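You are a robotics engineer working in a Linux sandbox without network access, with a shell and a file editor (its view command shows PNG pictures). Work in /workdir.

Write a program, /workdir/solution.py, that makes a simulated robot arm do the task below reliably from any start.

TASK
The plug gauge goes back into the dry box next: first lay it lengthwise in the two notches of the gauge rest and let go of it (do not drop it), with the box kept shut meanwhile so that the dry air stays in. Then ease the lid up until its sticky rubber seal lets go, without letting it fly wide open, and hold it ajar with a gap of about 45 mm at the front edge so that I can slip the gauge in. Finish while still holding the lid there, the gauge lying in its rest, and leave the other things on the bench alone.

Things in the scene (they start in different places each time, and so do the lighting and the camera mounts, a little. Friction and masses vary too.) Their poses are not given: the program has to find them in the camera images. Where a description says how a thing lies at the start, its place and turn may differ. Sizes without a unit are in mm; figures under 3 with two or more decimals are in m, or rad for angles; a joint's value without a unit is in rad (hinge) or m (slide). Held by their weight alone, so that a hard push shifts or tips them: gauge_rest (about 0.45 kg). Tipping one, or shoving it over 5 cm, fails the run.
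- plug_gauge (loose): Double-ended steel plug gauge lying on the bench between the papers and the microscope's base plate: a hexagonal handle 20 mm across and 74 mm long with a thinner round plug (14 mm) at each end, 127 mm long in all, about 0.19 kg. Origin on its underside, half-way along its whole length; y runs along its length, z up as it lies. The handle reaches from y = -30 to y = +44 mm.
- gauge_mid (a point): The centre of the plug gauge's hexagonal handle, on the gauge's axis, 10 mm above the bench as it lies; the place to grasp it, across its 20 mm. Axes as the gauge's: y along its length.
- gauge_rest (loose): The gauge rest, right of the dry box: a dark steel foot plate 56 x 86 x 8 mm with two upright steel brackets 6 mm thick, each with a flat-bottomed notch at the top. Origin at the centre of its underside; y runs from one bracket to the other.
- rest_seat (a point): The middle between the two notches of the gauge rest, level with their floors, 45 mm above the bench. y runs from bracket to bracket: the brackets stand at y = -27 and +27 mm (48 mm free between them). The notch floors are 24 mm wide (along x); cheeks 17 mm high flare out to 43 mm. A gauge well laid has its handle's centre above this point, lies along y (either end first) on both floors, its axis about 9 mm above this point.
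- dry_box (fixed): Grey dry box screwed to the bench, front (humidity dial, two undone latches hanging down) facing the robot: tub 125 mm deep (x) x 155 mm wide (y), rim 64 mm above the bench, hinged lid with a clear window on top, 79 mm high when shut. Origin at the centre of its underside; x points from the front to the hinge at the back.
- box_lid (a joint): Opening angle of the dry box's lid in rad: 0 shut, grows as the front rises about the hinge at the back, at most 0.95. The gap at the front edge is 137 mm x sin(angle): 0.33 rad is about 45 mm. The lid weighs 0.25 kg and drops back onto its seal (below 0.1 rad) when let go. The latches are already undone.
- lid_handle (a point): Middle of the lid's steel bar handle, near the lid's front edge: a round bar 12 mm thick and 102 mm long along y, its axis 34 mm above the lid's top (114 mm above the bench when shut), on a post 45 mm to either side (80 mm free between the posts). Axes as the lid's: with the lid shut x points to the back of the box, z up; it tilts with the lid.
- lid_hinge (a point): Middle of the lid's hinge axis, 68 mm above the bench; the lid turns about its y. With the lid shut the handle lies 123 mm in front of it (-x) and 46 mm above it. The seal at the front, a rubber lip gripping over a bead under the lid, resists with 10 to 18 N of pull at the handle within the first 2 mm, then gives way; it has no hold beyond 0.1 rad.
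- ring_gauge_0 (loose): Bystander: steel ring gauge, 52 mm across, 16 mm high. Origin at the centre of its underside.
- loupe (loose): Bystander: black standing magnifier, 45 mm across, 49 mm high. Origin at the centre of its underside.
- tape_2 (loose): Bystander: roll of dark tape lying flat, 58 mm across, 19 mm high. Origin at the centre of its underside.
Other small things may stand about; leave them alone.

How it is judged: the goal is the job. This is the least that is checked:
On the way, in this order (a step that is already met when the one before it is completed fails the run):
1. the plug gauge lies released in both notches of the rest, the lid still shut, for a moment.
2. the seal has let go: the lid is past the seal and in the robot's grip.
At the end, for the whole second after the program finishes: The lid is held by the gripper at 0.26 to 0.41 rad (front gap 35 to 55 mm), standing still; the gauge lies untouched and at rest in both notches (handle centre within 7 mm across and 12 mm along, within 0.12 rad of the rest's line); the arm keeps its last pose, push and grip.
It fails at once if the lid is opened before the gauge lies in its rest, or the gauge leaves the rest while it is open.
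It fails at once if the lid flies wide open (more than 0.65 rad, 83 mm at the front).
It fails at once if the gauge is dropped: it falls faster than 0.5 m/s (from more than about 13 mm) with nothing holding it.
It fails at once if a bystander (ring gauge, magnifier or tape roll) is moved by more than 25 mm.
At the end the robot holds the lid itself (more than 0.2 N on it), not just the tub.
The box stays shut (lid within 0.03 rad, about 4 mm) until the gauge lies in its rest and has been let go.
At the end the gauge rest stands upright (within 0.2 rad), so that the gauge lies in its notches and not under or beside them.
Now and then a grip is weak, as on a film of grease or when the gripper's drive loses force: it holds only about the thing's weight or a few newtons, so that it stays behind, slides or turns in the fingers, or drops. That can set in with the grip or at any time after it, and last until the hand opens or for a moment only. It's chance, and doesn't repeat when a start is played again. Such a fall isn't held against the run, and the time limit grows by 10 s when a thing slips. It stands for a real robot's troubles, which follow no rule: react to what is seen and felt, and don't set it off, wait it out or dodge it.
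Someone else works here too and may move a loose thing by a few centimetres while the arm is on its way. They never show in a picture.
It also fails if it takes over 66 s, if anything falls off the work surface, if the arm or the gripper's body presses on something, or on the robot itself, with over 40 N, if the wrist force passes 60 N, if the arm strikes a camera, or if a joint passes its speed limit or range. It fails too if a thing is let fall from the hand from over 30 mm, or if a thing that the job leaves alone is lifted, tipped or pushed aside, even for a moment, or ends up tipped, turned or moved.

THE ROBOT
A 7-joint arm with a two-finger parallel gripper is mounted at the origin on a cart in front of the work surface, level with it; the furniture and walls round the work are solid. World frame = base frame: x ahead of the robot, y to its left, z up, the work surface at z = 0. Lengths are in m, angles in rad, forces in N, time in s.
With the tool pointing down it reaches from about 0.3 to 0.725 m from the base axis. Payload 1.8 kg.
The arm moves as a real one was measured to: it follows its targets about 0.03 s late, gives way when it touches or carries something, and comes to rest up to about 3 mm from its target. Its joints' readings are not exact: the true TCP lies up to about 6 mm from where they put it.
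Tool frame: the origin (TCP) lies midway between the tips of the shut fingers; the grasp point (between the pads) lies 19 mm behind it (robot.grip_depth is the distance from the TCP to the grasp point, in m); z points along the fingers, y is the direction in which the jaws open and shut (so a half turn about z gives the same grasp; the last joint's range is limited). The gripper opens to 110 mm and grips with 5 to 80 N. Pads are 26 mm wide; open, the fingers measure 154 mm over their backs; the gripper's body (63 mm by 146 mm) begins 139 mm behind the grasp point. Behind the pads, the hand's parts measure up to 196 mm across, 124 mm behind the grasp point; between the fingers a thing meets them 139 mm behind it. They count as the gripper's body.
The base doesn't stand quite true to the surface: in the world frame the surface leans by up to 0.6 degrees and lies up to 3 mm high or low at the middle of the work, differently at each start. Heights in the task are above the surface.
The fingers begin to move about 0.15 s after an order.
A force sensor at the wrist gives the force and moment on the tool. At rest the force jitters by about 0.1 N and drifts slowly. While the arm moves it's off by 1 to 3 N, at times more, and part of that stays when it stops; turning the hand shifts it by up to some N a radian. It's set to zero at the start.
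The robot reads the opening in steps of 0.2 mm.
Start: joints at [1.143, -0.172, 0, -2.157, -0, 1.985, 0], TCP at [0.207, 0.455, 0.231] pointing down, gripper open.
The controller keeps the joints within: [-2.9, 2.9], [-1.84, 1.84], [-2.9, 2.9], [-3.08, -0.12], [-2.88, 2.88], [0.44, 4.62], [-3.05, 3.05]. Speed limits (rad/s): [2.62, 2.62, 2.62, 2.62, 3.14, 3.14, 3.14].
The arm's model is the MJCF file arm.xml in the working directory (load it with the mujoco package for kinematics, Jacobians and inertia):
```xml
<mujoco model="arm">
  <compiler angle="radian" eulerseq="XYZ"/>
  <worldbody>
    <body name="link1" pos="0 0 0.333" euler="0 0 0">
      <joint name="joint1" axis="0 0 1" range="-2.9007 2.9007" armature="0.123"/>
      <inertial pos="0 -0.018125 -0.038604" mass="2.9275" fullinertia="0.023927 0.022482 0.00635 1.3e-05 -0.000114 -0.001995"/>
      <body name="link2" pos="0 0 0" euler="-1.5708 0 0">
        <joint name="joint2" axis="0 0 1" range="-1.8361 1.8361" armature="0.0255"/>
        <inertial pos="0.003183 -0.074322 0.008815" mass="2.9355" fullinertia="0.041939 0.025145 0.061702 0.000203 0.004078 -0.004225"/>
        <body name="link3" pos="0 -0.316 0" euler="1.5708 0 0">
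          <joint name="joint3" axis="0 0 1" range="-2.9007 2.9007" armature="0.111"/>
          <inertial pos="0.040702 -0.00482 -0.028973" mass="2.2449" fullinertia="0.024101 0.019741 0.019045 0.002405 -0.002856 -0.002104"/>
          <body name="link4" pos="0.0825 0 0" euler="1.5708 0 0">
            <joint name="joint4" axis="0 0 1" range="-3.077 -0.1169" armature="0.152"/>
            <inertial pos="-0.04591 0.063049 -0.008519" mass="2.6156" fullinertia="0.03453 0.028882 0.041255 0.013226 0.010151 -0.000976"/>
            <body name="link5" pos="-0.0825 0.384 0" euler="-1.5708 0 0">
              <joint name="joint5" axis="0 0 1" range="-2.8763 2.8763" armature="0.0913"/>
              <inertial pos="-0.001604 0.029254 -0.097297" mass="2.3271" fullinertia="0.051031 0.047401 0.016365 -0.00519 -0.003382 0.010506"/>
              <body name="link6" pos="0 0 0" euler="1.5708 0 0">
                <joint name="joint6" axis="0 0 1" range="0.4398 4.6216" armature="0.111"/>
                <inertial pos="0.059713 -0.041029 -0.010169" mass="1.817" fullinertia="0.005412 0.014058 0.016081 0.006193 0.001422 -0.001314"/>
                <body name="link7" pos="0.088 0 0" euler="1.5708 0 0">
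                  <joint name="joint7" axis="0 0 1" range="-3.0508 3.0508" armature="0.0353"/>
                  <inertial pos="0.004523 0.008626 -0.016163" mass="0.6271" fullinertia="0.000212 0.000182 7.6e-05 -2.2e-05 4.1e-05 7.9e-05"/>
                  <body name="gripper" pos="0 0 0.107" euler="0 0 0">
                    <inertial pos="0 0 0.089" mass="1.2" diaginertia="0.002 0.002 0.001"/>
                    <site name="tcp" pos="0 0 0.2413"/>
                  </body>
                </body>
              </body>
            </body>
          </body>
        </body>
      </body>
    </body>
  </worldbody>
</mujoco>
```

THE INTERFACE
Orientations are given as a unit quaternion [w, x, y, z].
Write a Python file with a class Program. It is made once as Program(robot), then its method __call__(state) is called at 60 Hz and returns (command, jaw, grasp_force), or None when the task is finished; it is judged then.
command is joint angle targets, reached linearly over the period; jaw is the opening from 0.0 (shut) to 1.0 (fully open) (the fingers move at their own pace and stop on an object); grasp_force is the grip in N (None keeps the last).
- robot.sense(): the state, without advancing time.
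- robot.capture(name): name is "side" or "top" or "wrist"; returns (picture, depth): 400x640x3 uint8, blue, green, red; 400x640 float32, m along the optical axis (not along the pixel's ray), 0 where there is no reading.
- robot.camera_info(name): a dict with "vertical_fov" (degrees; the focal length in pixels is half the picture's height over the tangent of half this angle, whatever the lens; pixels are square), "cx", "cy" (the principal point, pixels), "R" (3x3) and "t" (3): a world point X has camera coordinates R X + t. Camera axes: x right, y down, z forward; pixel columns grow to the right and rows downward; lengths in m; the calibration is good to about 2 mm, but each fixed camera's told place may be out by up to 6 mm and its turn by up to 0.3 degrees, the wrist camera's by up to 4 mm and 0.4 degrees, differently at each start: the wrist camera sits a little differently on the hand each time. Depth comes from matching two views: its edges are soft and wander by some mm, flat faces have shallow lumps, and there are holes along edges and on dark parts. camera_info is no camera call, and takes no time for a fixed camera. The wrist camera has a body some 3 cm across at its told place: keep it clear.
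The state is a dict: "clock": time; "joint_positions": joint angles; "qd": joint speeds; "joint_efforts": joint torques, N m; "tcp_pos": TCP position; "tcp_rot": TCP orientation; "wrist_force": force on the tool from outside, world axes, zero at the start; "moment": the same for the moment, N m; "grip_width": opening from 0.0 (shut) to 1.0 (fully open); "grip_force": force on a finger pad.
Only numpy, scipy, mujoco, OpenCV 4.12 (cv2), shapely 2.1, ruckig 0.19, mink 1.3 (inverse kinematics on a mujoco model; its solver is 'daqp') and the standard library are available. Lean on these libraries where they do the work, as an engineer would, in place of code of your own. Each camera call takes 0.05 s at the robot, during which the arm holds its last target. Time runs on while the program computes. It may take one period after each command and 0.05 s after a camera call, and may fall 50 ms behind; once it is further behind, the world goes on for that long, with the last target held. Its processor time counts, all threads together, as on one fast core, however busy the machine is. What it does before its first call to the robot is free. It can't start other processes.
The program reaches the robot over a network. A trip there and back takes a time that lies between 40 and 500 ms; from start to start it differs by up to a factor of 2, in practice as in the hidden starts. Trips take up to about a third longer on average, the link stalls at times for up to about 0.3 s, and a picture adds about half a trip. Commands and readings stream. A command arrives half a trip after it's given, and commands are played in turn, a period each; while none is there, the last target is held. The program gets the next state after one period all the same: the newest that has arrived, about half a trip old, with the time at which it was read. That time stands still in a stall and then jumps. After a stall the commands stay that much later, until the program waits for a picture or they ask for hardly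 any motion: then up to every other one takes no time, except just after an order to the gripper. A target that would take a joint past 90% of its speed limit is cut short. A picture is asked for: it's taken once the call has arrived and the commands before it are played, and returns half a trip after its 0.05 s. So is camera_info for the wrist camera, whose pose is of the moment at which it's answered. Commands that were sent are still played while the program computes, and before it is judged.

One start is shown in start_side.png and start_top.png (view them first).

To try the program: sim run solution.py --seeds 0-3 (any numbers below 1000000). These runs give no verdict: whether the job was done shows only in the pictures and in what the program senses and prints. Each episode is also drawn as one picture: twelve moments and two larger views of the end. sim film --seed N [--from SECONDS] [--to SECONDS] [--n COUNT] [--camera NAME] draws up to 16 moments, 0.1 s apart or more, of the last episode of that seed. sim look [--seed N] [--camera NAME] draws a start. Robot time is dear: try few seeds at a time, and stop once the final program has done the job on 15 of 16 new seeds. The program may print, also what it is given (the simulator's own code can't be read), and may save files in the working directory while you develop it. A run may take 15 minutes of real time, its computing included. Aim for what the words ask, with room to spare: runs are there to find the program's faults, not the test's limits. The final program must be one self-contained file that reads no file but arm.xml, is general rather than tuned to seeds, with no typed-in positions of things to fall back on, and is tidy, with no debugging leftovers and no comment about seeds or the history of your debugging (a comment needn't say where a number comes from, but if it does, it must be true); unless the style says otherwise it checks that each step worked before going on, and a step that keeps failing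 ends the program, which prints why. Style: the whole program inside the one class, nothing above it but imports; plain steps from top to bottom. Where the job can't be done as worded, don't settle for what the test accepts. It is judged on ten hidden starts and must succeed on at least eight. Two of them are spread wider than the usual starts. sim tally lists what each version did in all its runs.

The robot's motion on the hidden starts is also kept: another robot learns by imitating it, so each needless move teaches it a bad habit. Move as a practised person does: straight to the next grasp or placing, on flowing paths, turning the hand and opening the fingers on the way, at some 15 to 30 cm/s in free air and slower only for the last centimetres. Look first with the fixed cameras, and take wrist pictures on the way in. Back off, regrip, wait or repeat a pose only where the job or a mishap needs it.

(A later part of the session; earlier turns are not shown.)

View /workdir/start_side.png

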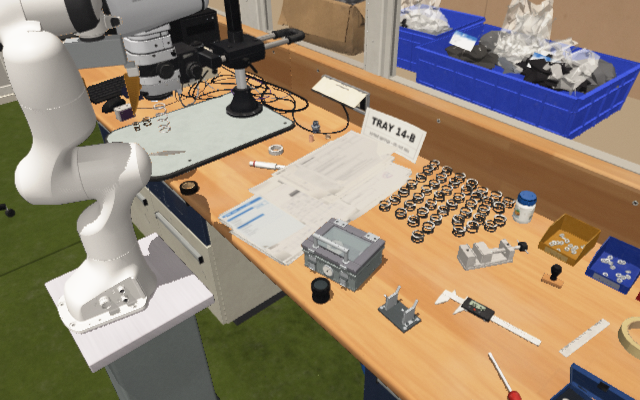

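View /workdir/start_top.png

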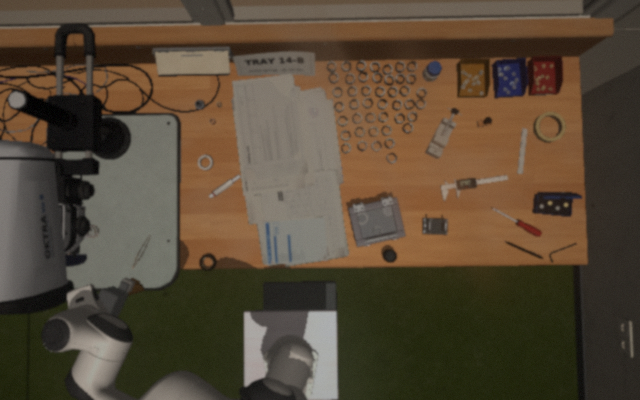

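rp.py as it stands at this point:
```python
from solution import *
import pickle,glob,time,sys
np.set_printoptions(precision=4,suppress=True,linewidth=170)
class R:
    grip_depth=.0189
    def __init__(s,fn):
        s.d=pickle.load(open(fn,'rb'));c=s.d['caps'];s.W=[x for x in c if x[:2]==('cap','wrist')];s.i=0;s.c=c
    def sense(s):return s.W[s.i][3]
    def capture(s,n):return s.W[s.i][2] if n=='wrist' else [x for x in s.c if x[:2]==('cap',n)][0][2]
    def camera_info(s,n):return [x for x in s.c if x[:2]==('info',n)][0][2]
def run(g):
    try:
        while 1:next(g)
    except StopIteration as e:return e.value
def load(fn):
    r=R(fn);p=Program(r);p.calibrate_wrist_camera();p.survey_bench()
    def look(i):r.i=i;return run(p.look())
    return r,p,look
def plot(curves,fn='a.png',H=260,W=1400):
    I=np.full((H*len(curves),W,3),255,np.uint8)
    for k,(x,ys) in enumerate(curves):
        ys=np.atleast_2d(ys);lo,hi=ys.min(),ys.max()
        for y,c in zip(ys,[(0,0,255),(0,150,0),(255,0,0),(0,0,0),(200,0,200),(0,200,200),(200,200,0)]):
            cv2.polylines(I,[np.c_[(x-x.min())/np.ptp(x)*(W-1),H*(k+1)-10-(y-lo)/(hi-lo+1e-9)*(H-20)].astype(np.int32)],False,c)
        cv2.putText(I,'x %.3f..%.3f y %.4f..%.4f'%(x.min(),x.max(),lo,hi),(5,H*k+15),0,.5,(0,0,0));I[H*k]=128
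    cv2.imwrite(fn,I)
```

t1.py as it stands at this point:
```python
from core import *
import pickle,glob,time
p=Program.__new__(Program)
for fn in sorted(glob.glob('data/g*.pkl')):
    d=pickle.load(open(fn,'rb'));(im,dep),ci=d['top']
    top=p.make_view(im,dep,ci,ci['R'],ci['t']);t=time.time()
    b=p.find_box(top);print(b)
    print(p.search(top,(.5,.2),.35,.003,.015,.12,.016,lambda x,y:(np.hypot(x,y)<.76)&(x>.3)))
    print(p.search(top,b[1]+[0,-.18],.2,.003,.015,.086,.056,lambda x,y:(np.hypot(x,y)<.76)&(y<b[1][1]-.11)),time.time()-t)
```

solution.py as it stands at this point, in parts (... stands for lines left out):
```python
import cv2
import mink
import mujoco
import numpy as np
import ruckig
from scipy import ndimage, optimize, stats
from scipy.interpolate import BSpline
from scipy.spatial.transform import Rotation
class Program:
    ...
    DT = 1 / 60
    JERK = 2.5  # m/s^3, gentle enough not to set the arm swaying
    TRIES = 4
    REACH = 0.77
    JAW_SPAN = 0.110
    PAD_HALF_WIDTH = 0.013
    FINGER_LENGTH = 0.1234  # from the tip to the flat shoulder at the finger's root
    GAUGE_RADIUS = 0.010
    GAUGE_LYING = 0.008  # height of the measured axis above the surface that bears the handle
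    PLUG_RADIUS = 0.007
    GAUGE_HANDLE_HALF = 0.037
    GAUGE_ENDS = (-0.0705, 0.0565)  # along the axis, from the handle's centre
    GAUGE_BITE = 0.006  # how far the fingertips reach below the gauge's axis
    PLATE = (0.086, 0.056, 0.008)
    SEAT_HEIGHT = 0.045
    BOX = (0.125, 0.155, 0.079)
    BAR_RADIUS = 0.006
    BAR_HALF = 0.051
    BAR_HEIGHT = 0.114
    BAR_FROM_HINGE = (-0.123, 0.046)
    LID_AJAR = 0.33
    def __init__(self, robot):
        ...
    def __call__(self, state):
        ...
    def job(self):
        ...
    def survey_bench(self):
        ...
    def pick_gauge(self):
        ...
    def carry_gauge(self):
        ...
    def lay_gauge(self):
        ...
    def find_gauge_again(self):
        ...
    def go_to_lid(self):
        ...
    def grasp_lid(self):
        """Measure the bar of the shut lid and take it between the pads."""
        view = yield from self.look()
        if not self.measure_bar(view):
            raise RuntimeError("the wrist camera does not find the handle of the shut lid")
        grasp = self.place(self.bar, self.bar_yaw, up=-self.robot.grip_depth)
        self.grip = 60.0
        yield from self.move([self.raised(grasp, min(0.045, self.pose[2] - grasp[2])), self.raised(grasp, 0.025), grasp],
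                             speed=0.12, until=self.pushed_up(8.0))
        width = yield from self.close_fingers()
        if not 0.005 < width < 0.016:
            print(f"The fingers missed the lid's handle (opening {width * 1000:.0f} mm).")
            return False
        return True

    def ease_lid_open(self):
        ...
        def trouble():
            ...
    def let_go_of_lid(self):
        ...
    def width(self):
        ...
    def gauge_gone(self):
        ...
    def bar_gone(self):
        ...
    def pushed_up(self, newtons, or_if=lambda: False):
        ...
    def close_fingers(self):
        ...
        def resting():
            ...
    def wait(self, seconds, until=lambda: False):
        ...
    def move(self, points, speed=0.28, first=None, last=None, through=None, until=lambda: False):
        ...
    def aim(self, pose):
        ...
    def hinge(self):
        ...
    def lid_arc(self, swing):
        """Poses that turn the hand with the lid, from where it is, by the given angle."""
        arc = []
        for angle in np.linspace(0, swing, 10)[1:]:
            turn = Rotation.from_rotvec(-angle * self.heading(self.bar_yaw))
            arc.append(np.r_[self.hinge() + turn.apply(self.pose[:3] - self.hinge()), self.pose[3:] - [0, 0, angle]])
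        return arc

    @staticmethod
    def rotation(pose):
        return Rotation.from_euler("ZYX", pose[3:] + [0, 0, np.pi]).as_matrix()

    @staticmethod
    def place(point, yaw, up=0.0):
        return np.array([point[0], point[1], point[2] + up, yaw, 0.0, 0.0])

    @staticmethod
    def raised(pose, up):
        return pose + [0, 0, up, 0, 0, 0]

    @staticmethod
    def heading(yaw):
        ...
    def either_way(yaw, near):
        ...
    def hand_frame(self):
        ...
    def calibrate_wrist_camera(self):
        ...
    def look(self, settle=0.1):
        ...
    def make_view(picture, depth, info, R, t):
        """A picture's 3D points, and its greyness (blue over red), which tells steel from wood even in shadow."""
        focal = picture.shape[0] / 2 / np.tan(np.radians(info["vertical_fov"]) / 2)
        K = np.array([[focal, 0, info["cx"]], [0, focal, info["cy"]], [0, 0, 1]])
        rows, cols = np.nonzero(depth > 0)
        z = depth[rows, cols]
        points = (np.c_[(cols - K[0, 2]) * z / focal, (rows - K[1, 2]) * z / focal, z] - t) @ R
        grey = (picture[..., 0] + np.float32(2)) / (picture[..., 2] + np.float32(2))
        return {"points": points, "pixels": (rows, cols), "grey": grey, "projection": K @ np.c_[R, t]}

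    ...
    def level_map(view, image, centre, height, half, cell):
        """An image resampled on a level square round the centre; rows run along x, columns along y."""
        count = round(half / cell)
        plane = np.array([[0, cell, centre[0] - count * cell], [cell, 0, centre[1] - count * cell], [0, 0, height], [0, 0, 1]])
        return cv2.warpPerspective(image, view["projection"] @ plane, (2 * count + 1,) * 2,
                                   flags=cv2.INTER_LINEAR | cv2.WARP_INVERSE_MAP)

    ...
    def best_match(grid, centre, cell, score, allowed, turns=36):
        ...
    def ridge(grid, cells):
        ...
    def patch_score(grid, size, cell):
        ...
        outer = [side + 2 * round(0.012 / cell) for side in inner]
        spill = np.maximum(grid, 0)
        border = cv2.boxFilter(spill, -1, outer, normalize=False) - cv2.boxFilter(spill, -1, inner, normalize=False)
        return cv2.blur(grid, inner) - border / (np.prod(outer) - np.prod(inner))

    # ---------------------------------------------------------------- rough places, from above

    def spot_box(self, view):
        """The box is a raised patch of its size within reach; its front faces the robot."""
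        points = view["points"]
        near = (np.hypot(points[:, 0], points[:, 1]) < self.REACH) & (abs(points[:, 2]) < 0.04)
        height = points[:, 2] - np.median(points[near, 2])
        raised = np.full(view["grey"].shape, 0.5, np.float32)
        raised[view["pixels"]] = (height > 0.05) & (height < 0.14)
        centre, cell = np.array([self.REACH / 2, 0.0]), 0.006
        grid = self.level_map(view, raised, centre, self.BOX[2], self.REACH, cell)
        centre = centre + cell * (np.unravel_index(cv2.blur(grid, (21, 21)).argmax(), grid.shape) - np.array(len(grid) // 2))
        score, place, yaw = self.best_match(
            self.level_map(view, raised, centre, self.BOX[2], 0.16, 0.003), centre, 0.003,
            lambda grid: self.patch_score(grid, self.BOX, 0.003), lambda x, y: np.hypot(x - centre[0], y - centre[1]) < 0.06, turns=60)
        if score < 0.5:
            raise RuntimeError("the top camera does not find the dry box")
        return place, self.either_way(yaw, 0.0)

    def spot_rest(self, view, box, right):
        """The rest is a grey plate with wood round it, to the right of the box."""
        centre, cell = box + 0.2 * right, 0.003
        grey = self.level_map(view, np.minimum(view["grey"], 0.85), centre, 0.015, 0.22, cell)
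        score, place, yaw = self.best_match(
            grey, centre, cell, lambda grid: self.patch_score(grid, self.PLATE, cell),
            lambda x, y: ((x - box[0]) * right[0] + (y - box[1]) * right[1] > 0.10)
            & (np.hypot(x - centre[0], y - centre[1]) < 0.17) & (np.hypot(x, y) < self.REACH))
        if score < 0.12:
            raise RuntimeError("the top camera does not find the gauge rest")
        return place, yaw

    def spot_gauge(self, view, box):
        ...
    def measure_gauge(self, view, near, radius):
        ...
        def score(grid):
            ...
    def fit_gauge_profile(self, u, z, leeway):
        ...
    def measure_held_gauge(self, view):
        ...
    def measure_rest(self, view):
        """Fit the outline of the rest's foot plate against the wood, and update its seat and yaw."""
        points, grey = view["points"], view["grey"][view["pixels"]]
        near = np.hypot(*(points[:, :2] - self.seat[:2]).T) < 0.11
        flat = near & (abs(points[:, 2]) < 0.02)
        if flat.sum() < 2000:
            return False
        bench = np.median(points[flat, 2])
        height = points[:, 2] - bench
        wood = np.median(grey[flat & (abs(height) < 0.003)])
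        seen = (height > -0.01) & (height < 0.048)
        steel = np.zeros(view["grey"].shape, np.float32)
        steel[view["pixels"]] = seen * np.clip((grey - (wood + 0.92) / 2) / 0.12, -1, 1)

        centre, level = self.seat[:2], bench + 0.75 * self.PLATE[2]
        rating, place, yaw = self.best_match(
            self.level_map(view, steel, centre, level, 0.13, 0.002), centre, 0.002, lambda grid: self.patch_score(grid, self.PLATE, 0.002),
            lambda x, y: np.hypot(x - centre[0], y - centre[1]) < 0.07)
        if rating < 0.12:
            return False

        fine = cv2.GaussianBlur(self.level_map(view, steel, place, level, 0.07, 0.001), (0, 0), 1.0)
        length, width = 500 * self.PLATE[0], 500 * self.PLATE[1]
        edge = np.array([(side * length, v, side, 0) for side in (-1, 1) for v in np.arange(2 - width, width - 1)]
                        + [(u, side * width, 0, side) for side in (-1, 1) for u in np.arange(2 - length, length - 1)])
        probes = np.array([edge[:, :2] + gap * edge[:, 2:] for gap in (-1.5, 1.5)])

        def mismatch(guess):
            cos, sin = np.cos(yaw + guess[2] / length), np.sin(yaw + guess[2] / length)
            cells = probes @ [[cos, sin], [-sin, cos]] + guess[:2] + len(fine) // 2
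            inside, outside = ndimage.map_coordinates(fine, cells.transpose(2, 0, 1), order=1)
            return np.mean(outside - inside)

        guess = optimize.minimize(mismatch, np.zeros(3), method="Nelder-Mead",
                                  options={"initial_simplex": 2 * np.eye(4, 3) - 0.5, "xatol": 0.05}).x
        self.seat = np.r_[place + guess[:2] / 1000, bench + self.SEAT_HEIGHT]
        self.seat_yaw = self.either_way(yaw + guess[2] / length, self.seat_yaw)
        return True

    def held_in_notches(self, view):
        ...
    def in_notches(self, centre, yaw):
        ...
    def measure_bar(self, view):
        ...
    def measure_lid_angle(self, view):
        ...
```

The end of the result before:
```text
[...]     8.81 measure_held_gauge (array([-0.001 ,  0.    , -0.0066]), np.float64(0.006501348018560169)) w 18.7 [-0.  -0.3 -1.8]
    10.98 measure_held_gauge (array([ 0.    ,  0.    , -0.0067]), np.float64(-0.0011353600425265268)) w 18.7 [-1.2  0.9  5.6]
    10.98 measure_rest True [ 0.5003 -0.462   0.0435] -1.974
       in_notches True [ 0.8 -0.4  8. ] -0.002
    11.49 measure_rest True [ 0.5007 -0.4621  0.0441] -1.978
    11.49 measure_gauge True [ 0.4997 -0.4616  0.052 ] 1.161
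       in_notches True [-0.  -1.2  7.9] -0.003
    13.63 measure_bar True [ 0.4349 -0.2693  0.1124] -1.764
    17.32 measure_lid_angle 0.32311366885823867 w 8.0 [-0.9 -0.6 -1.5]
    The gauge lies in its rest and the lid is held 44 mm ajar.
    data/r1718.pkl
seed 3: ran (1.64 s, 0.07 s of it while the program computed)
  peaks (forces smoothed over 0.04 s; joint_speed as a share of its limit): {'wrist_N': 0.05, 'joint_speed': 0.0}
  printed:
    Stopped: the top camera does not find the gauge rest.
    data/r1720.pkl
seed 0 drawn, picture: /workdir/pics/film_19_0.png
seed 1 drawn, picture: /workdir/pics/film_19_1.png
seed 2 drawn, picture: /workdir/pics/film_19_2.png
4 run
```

```bash
cd /workdir; cat > t4.py <<'E'
from rp import *
r=R('data/r1720.pkl');p=Program(r);i=r.camera_info('top');v=p.make_view(*r.capture('top'),i,i['R'],i['t']);print(p.spot_box(v))
P=v['points'];m=np.zeros((400,640),np.uint8);m[v['pixels']]=255*((P[:,2]>.05)&(P[:,2]<.14))
cv2.imwrite('a.png',np.hstack([r.capture('top')[0],cv2.cvtColor(m,8)]))
r=R('data/r1717.pkl');L=r.d['log'];t=L[:,0]
sp=np.r_[0,np.linalg.norm(np.diff(L[:,1:4],axis=0),axis=1)*60]
plot([(t,sp),(t,L[:,[3,9]].T),(t,L[:,10:13].T),(t,L[:,13]),(t,L[:,15:].T)],'b.png')
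E
python t4.py
```

View /workdir/a.png

View /workdir/b.png

View /workdir/pics/film_19_0.png

```text
(array([ 0.4604, -0.3148]), np.float64(-1.466076571675237))
```

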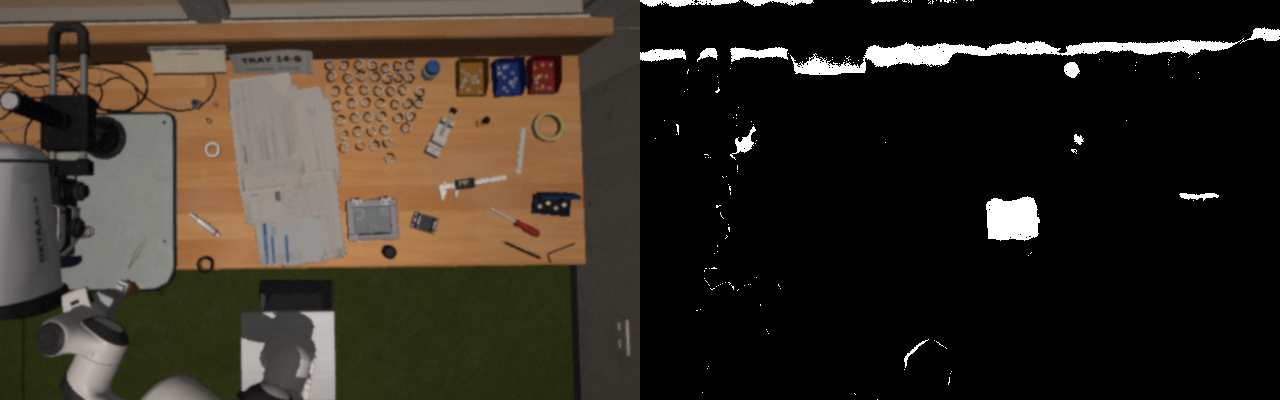

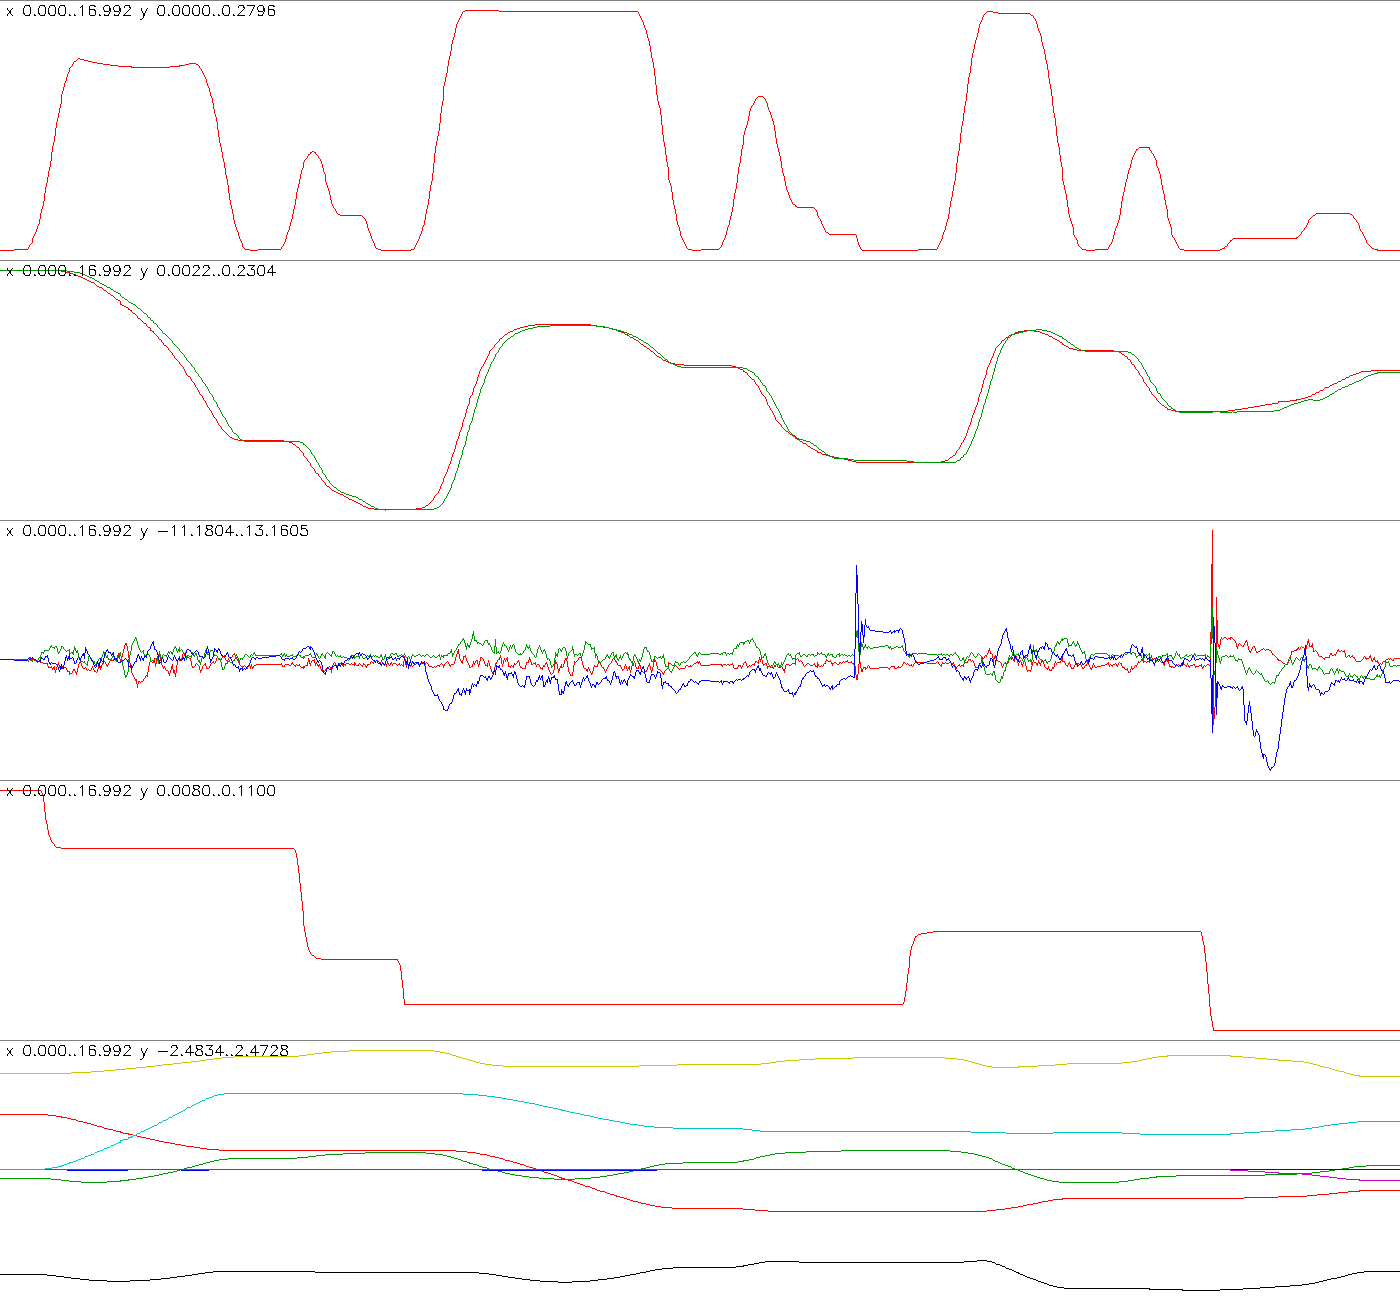

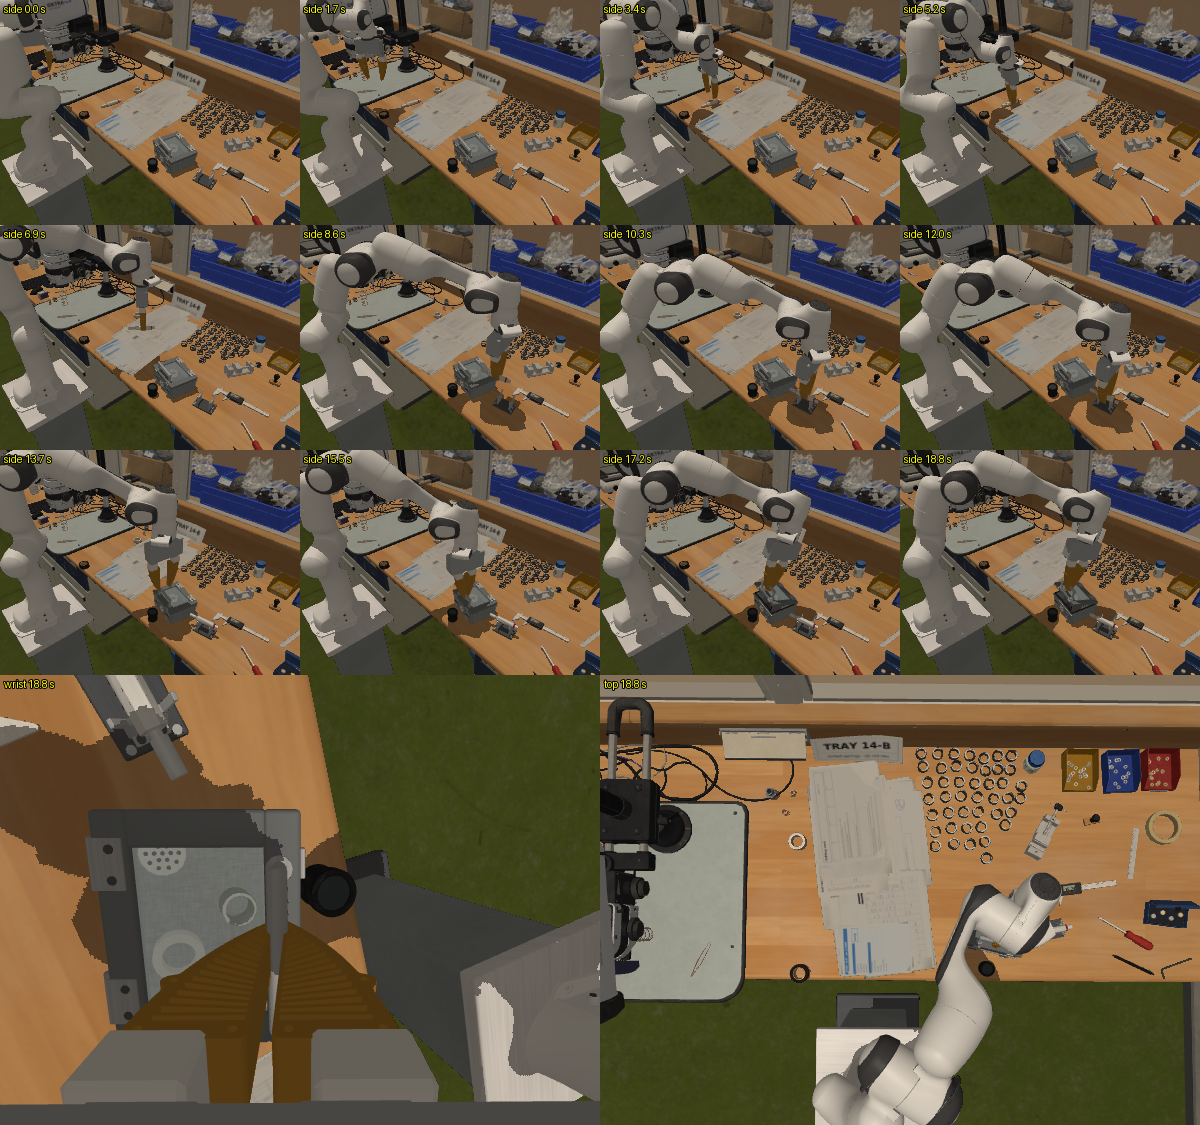

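```bash
cd /workdir; python - <<'E'
s=open('solution.py').read()
def rep(a,b):
    global s
    assert s.count(a)==1,(a,s.count(a)); s=s.replace(a,b)
a=s.index('    def spot_box');b=s.index('    def spot_rest')
s=s[:a]+'''    def spot_box(self, view):
        """The box is a raised patch of its size within reach; its front faces the robot."""
        points = view["points"]
        near = np.hypot(points[:, 0], points[:, 1]) < self.REACH + 0.08
        height = points[:, 2] - np.median(points[near & (abs(points[:, 2]) < 0.04), 2])
        raised = np.full(view["grey"].shape, 0.5, np.float32)
        raised[view["pixels"]] = near & (height > 0.055) & (height < 0.14)
        grid = self.level_map(view, raised, (0, 0), self.BOX[2], self.REACH + 0.08, 0.006)
        centre = 0.006 * (np.unravel_index(cv2.blur(grid, (25, 25)).argmax(), grid.shape) - np.array(len(grid) // 2))

        def overlap(grid):
            return cv2.blur(grid, [2 * round(side / 0.006) + 3 for side in self.BOX[1::-1]])

        score, place, yaw = self.best_match(self.level_map(view, raised, centre, self.BOX[2], 0.16, 0.003), centre, 0.003,
                                            overlap, lambda x, y: np.hypot(x - centre[0], y - centre[1]) < 0.04, turns=60)
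        if score < 0.6:
            raise RuntimeError("the top camera does not find the dry box")
        return place, (yaw + np.pi / 4) % (np.pi / 2) - np.pi / 4

'''+s[b:]
s=s.replace('''    @staticmethod
    def patch_score(grid, size, cell):
        """How far a rectangle of the given size stands out from a border round it."""
        inner = [2 * int(side / cell / 2) + 1 for side in size[1::-1]]''','''    def plate_score(self, grid, cell):
        """How far a patch of the size of the rest's foot plate stands out from a border round it."""
        inner = [2 * int(side / cell / 2) + 1 for side in self.PLATE[1::-1]]''')
s=s.replace('self.patch_score(grid, self.PLATE, ','self.plate_score(grid, ')
rep("        self.grip = 60.0\n","        self.opening, self.grip = 0.034, 60.0\n")
open('solution.py','w').write(s)
E
cat > t5.py <<'E'
from rp import *
sc=[]
bm=Program.best_match
def b2(*a,**k):
    r=bm(*a,**k);sc.append(round(float(r[0]),2));return r
Program.best_match=staticmethod(b2)
p=Program.__new__(Program);out=[]
def do(im,dep,i,box=None):
    sc.clear();v=p.make_view(im,dep,i,i['R'],i['t'])
    b,by=p.spot_box(v) if box is None else box
    r=p.spot_rest(v,b,p.heading(by-np.pi/2)[:2]);g=p.spot_gauge(v,b);im=cv2.resize(im,None,fx=2,fy=2)
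    for (c,y),z,(l,w) in[((b,by),.079,(.125,.155)),(r,.01,(.086,.056)),(g,.01,(.127,.02))]:
        P=np.array([np.r_[np.r_[c,z]+a*l/2*p.heading(y)+e*w/2*p.heading(y+np.pi/2),1] for a,e in[(1,1),(1,-1),(-1,-1),(-1,1)]])@v['projection'].T
        cv2.polylines(im,[(2*P[:,:2]/P[:,2:]+.5).astype(np.int32)],True,(0,255,0))
    o=im[260:580,320:1000].copy();cv2.putText(o,str(sc),(5,15),0,.5,(255,255,255));out.append(o)
for fn in sorted(glob.glob('data/g*.pkl')):
    (im,dep),i=pickle.load(open(fn,'rb'))['top'];do(im,dep,i)
for k in range(1,25):
    im=cv2.imread('pics/look_%d.png'%k);do(im,dep,i,(np.array([.46,-.29]),0.))
cv2.imwrite('a.png',np.vstack([np.hstack(out[i:i+3]) for i in range(0,15,3)]))
cv2.imwrite('b.png',np.vstack([np.hstack(out[i:i+3]) for i in range(15,30,3)]))
E
python t5.py
```

View /workdir/a.png

View /workdir/b.png

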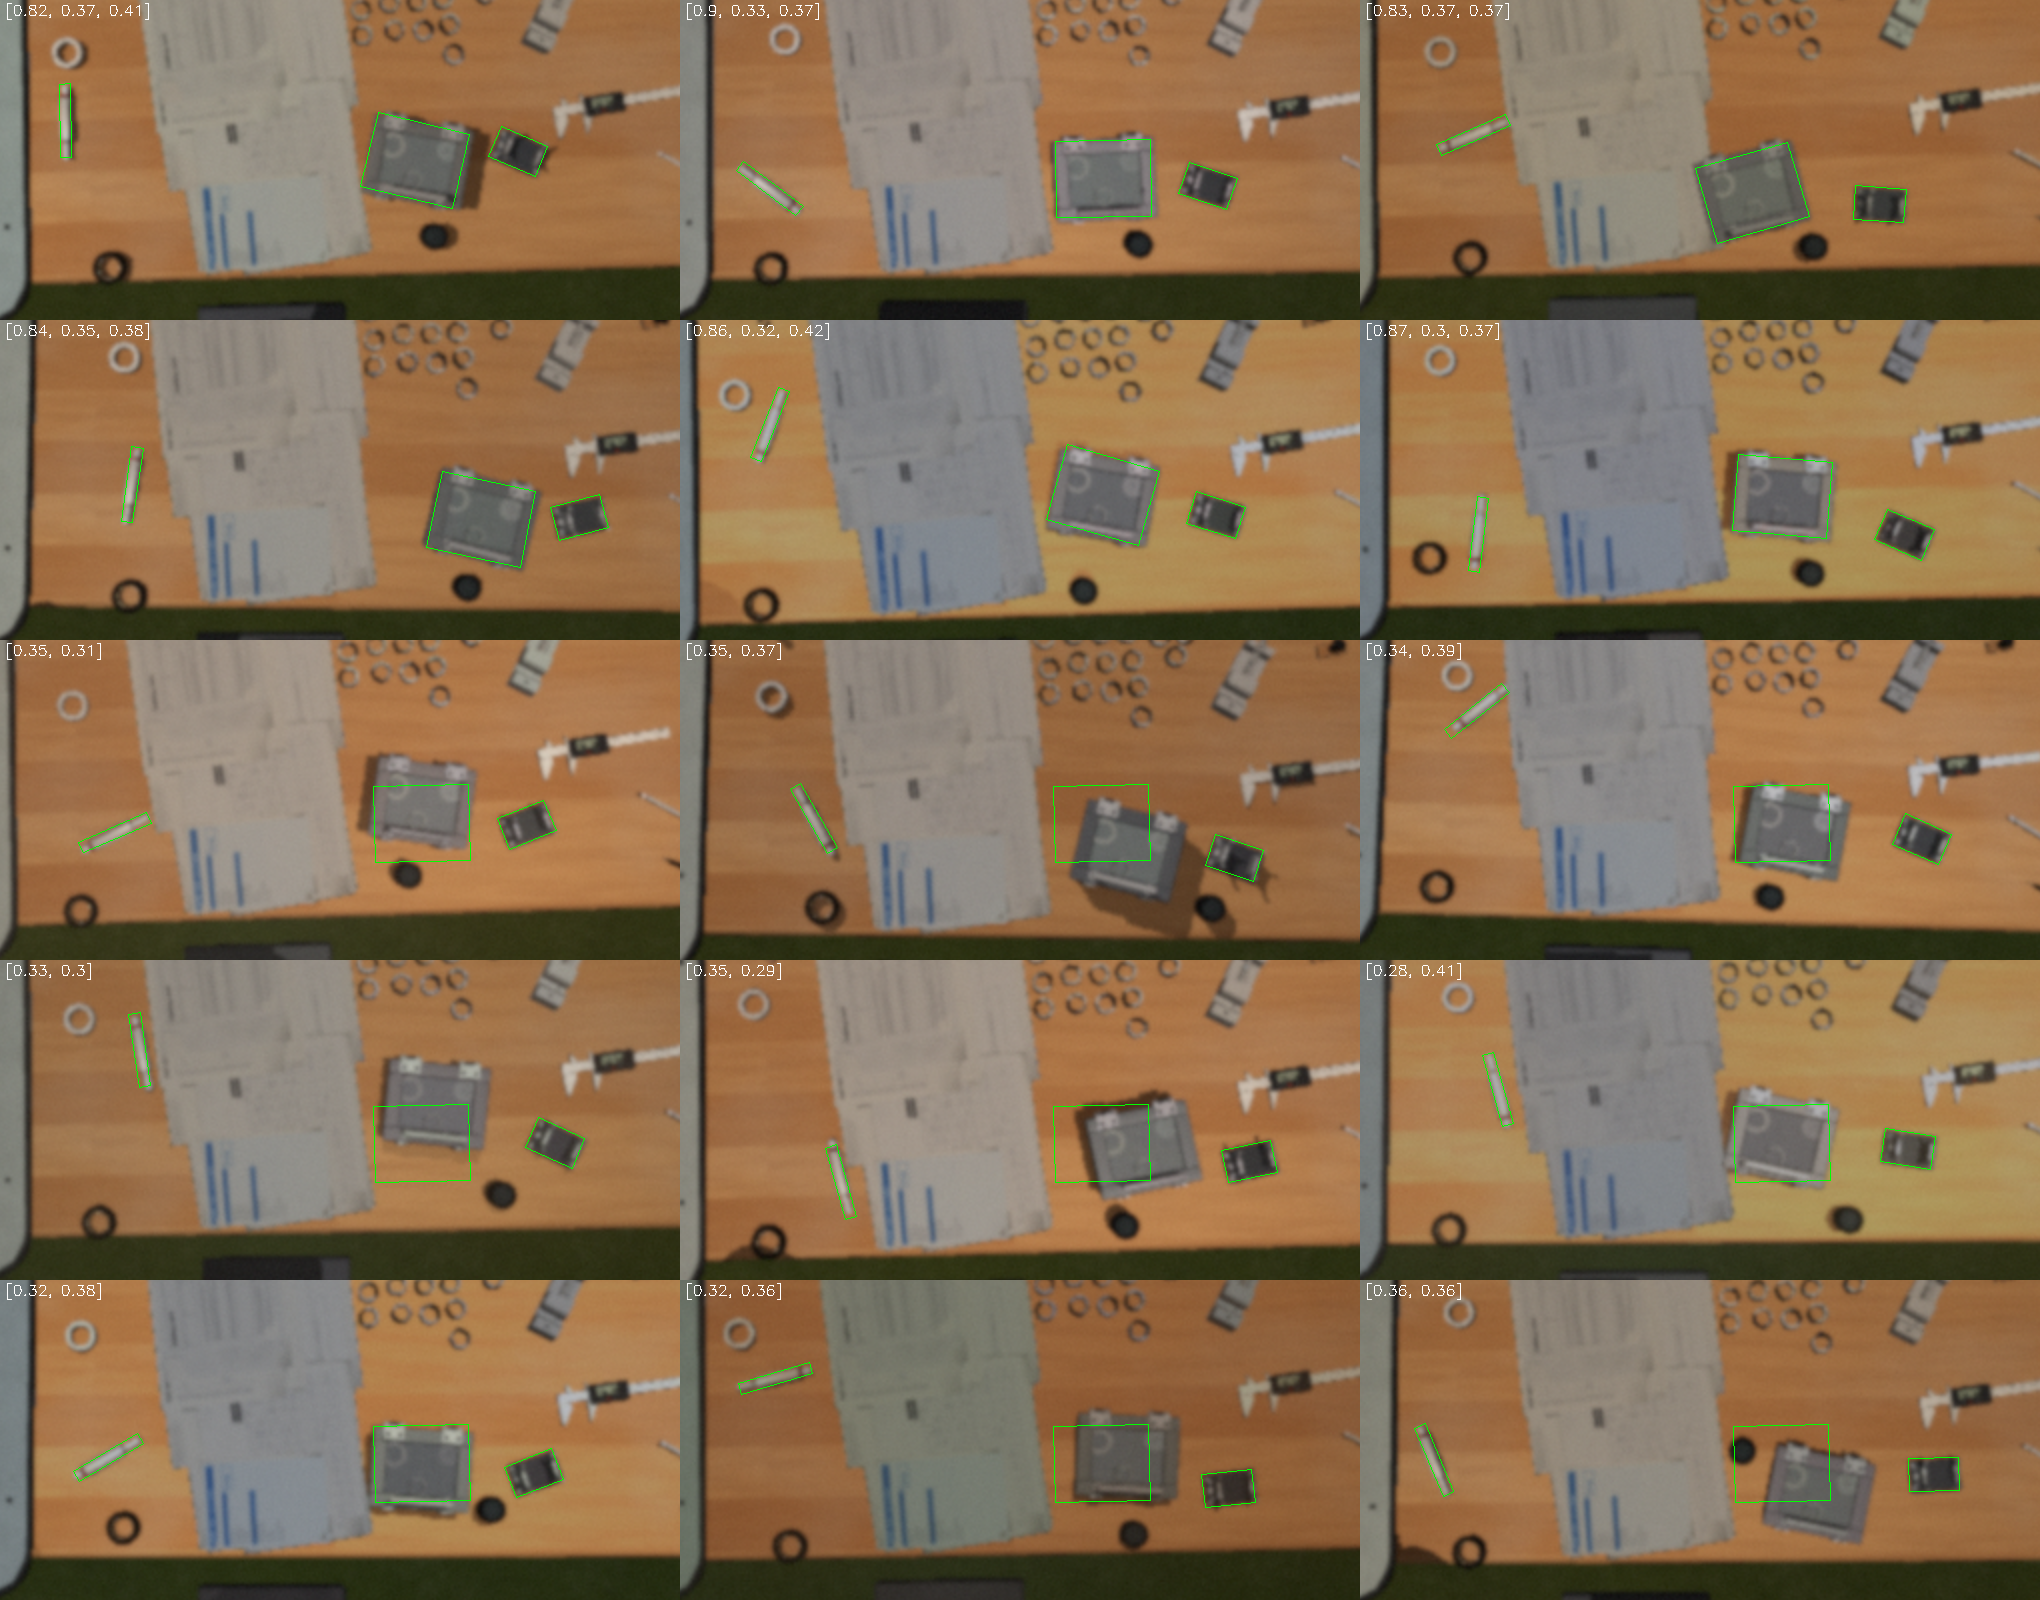

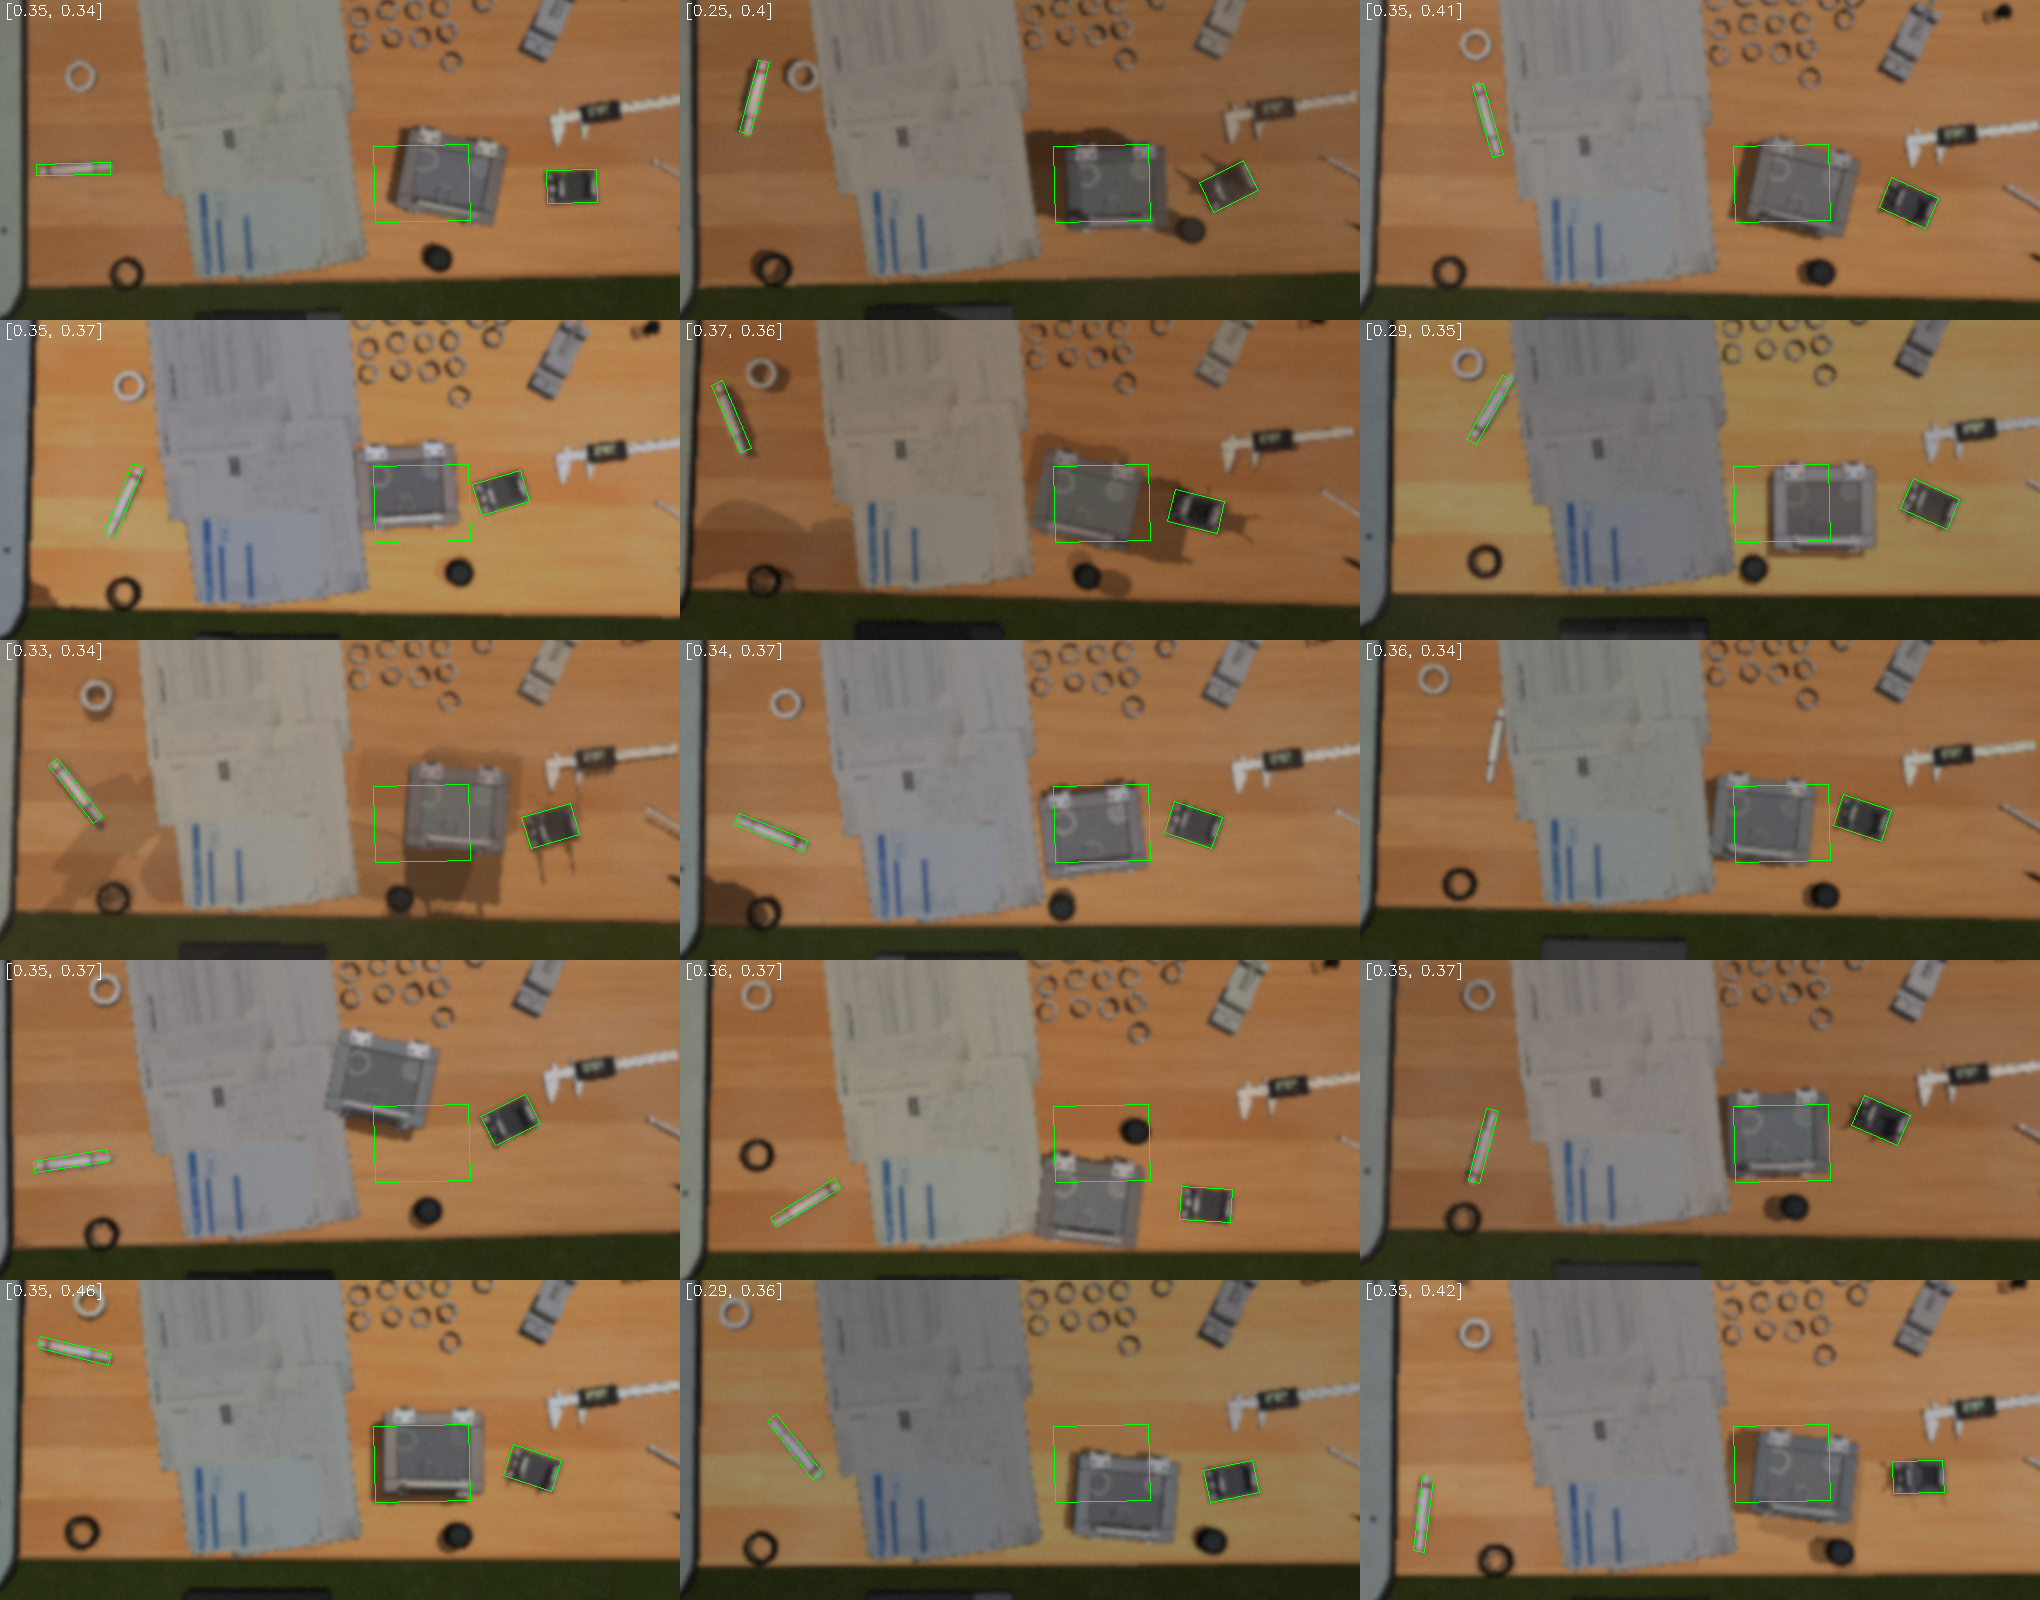

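```bash
cd /workdir; cat > t6.py <<'E'
from rp import *
bm=Program.best_match
def b2(grid,c,cell,score,allowed,**k):
    r=bm(grid,c,cell,score,allowed,**k)
    r2=bm(grid,c,cell,score,lambda x,y:allowed(x,y)&(np.hypot(x-r[1][0],y-r[1][1])>.1),**k)
    print(round(float(r[0]),2),r[1],round(float(r2[0]),2),r2[1]);global G;G=grid;return r
Program.best_match=staticmethod(b2)
p=Program.__new__(Program)
for fn in sorted(glob.glob('data/g*.pkl')):
    (im,dep),i=pickle.load(open(fn,'rb'))['top'];p.spot_gauge(p.make_view(im,dep,i,i['R'],i['t']),[.46,-.29])
G0=G
for k in range(1,25):
    p.spot_gauge(p.make_view(cv2.imread('pics/look_%d.png'%k),dep,i,i['R'],i['t']),[.46,-.29])
    if k==18:cv2.imwrite('a.png',cv2.resize(np.hstack([G0[::-1,::-1],G[::-1,::-1]])*255,None,fx=3,fy=3))
E
python t6.py
```

View /workdir/a.png

```text
0.41 [0.577 0.315] 0.29 [-0.0643  0.3599]
0.37 [0.4501 0.2719] 0.22 [-0.1071  0.2817]
0.36 [0.5305 0.2245] 0.34 [-0.095  0.371]
0.39 [0.5053 0.2123] 0.27 [-0.079  0.367]
0.43 [0.6284 0.254 ] 0.22 [0.0818 0.5756]
0.38 [0.4221 0.2233] 0.24 [0.1252 0.7222]
0.31 [0.4554 0.2281] 0.23 [-0.0653  0.352 ]
0.37 [0.4793 0.1956] 0.26 [0.0895 0.5941]
0.39 [0.6644 0.2237] 0.28 [0.2509 0.5547]
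0.3 [0.6315 0.1839] 0.29 [0.1289 0.7206]
0.29 [0.4035 0.1496] 0.27 [0.0941 0.6052]
0.41 [0.5629 0.1882] 0.21 [-0.0653  0.352 ]
0.38 [0.4821 0.2388] 0.19 [0.2332 0.543 ]
0.36 [0.618 0.261] 0.23 [-0.0653  0.352 ]
0.36 [0.4783 0.2982] 0.22 [0.273 0.031]
0.34 [0.497 0.299] 0.22 [0.1252 0.7222]
0.4 [0.6213 0.2967] 0.23 [-0.0653  0.352 ]
0.41 [0.5791 0.205 ] 0.22 [-0.2391 -0.1574]
0.37 [0.4771 0.2127] 0.26 [-0.1125  0.3031]
0.36 [0.6227 0.3363] 0.31 [-0.2339 -0.1552]
0.35 [0.6316 0.2021] 0.26 [0.14  0.716]
0.34 [0.5284 0.2958] 0.24 [0.2361 0.5485]
0.37 [0.4569 0.2687] 0.24 [-0.1125  0.3031]
0.34 [0.2509 0.5547] 0.27 [0.5802 0.1984]
0.37 [0.4422 0.3043] 0.27 [-0.1125  0.3031]
0.37 [0.3691 0.2105] 0.31 [0.269 0.031]
0.37 [0.4666 0.2139] 0.25 [0.2565 0.5501]
0.46 [0.6669 0.2969] 0.26 [0.2361 0.5485]
0.36 [0.4995 0.2283] 0.25 [-0.0653  0.352 ]
0.42 [0.386  0.3168] 0.25 [-0.0653  0.352 ]
[ WARN:0@2.749] global loadsave.cpp:1063 imwrite_ Unsupported depth image for selected encoder is fallbacked to CV_8U.
```

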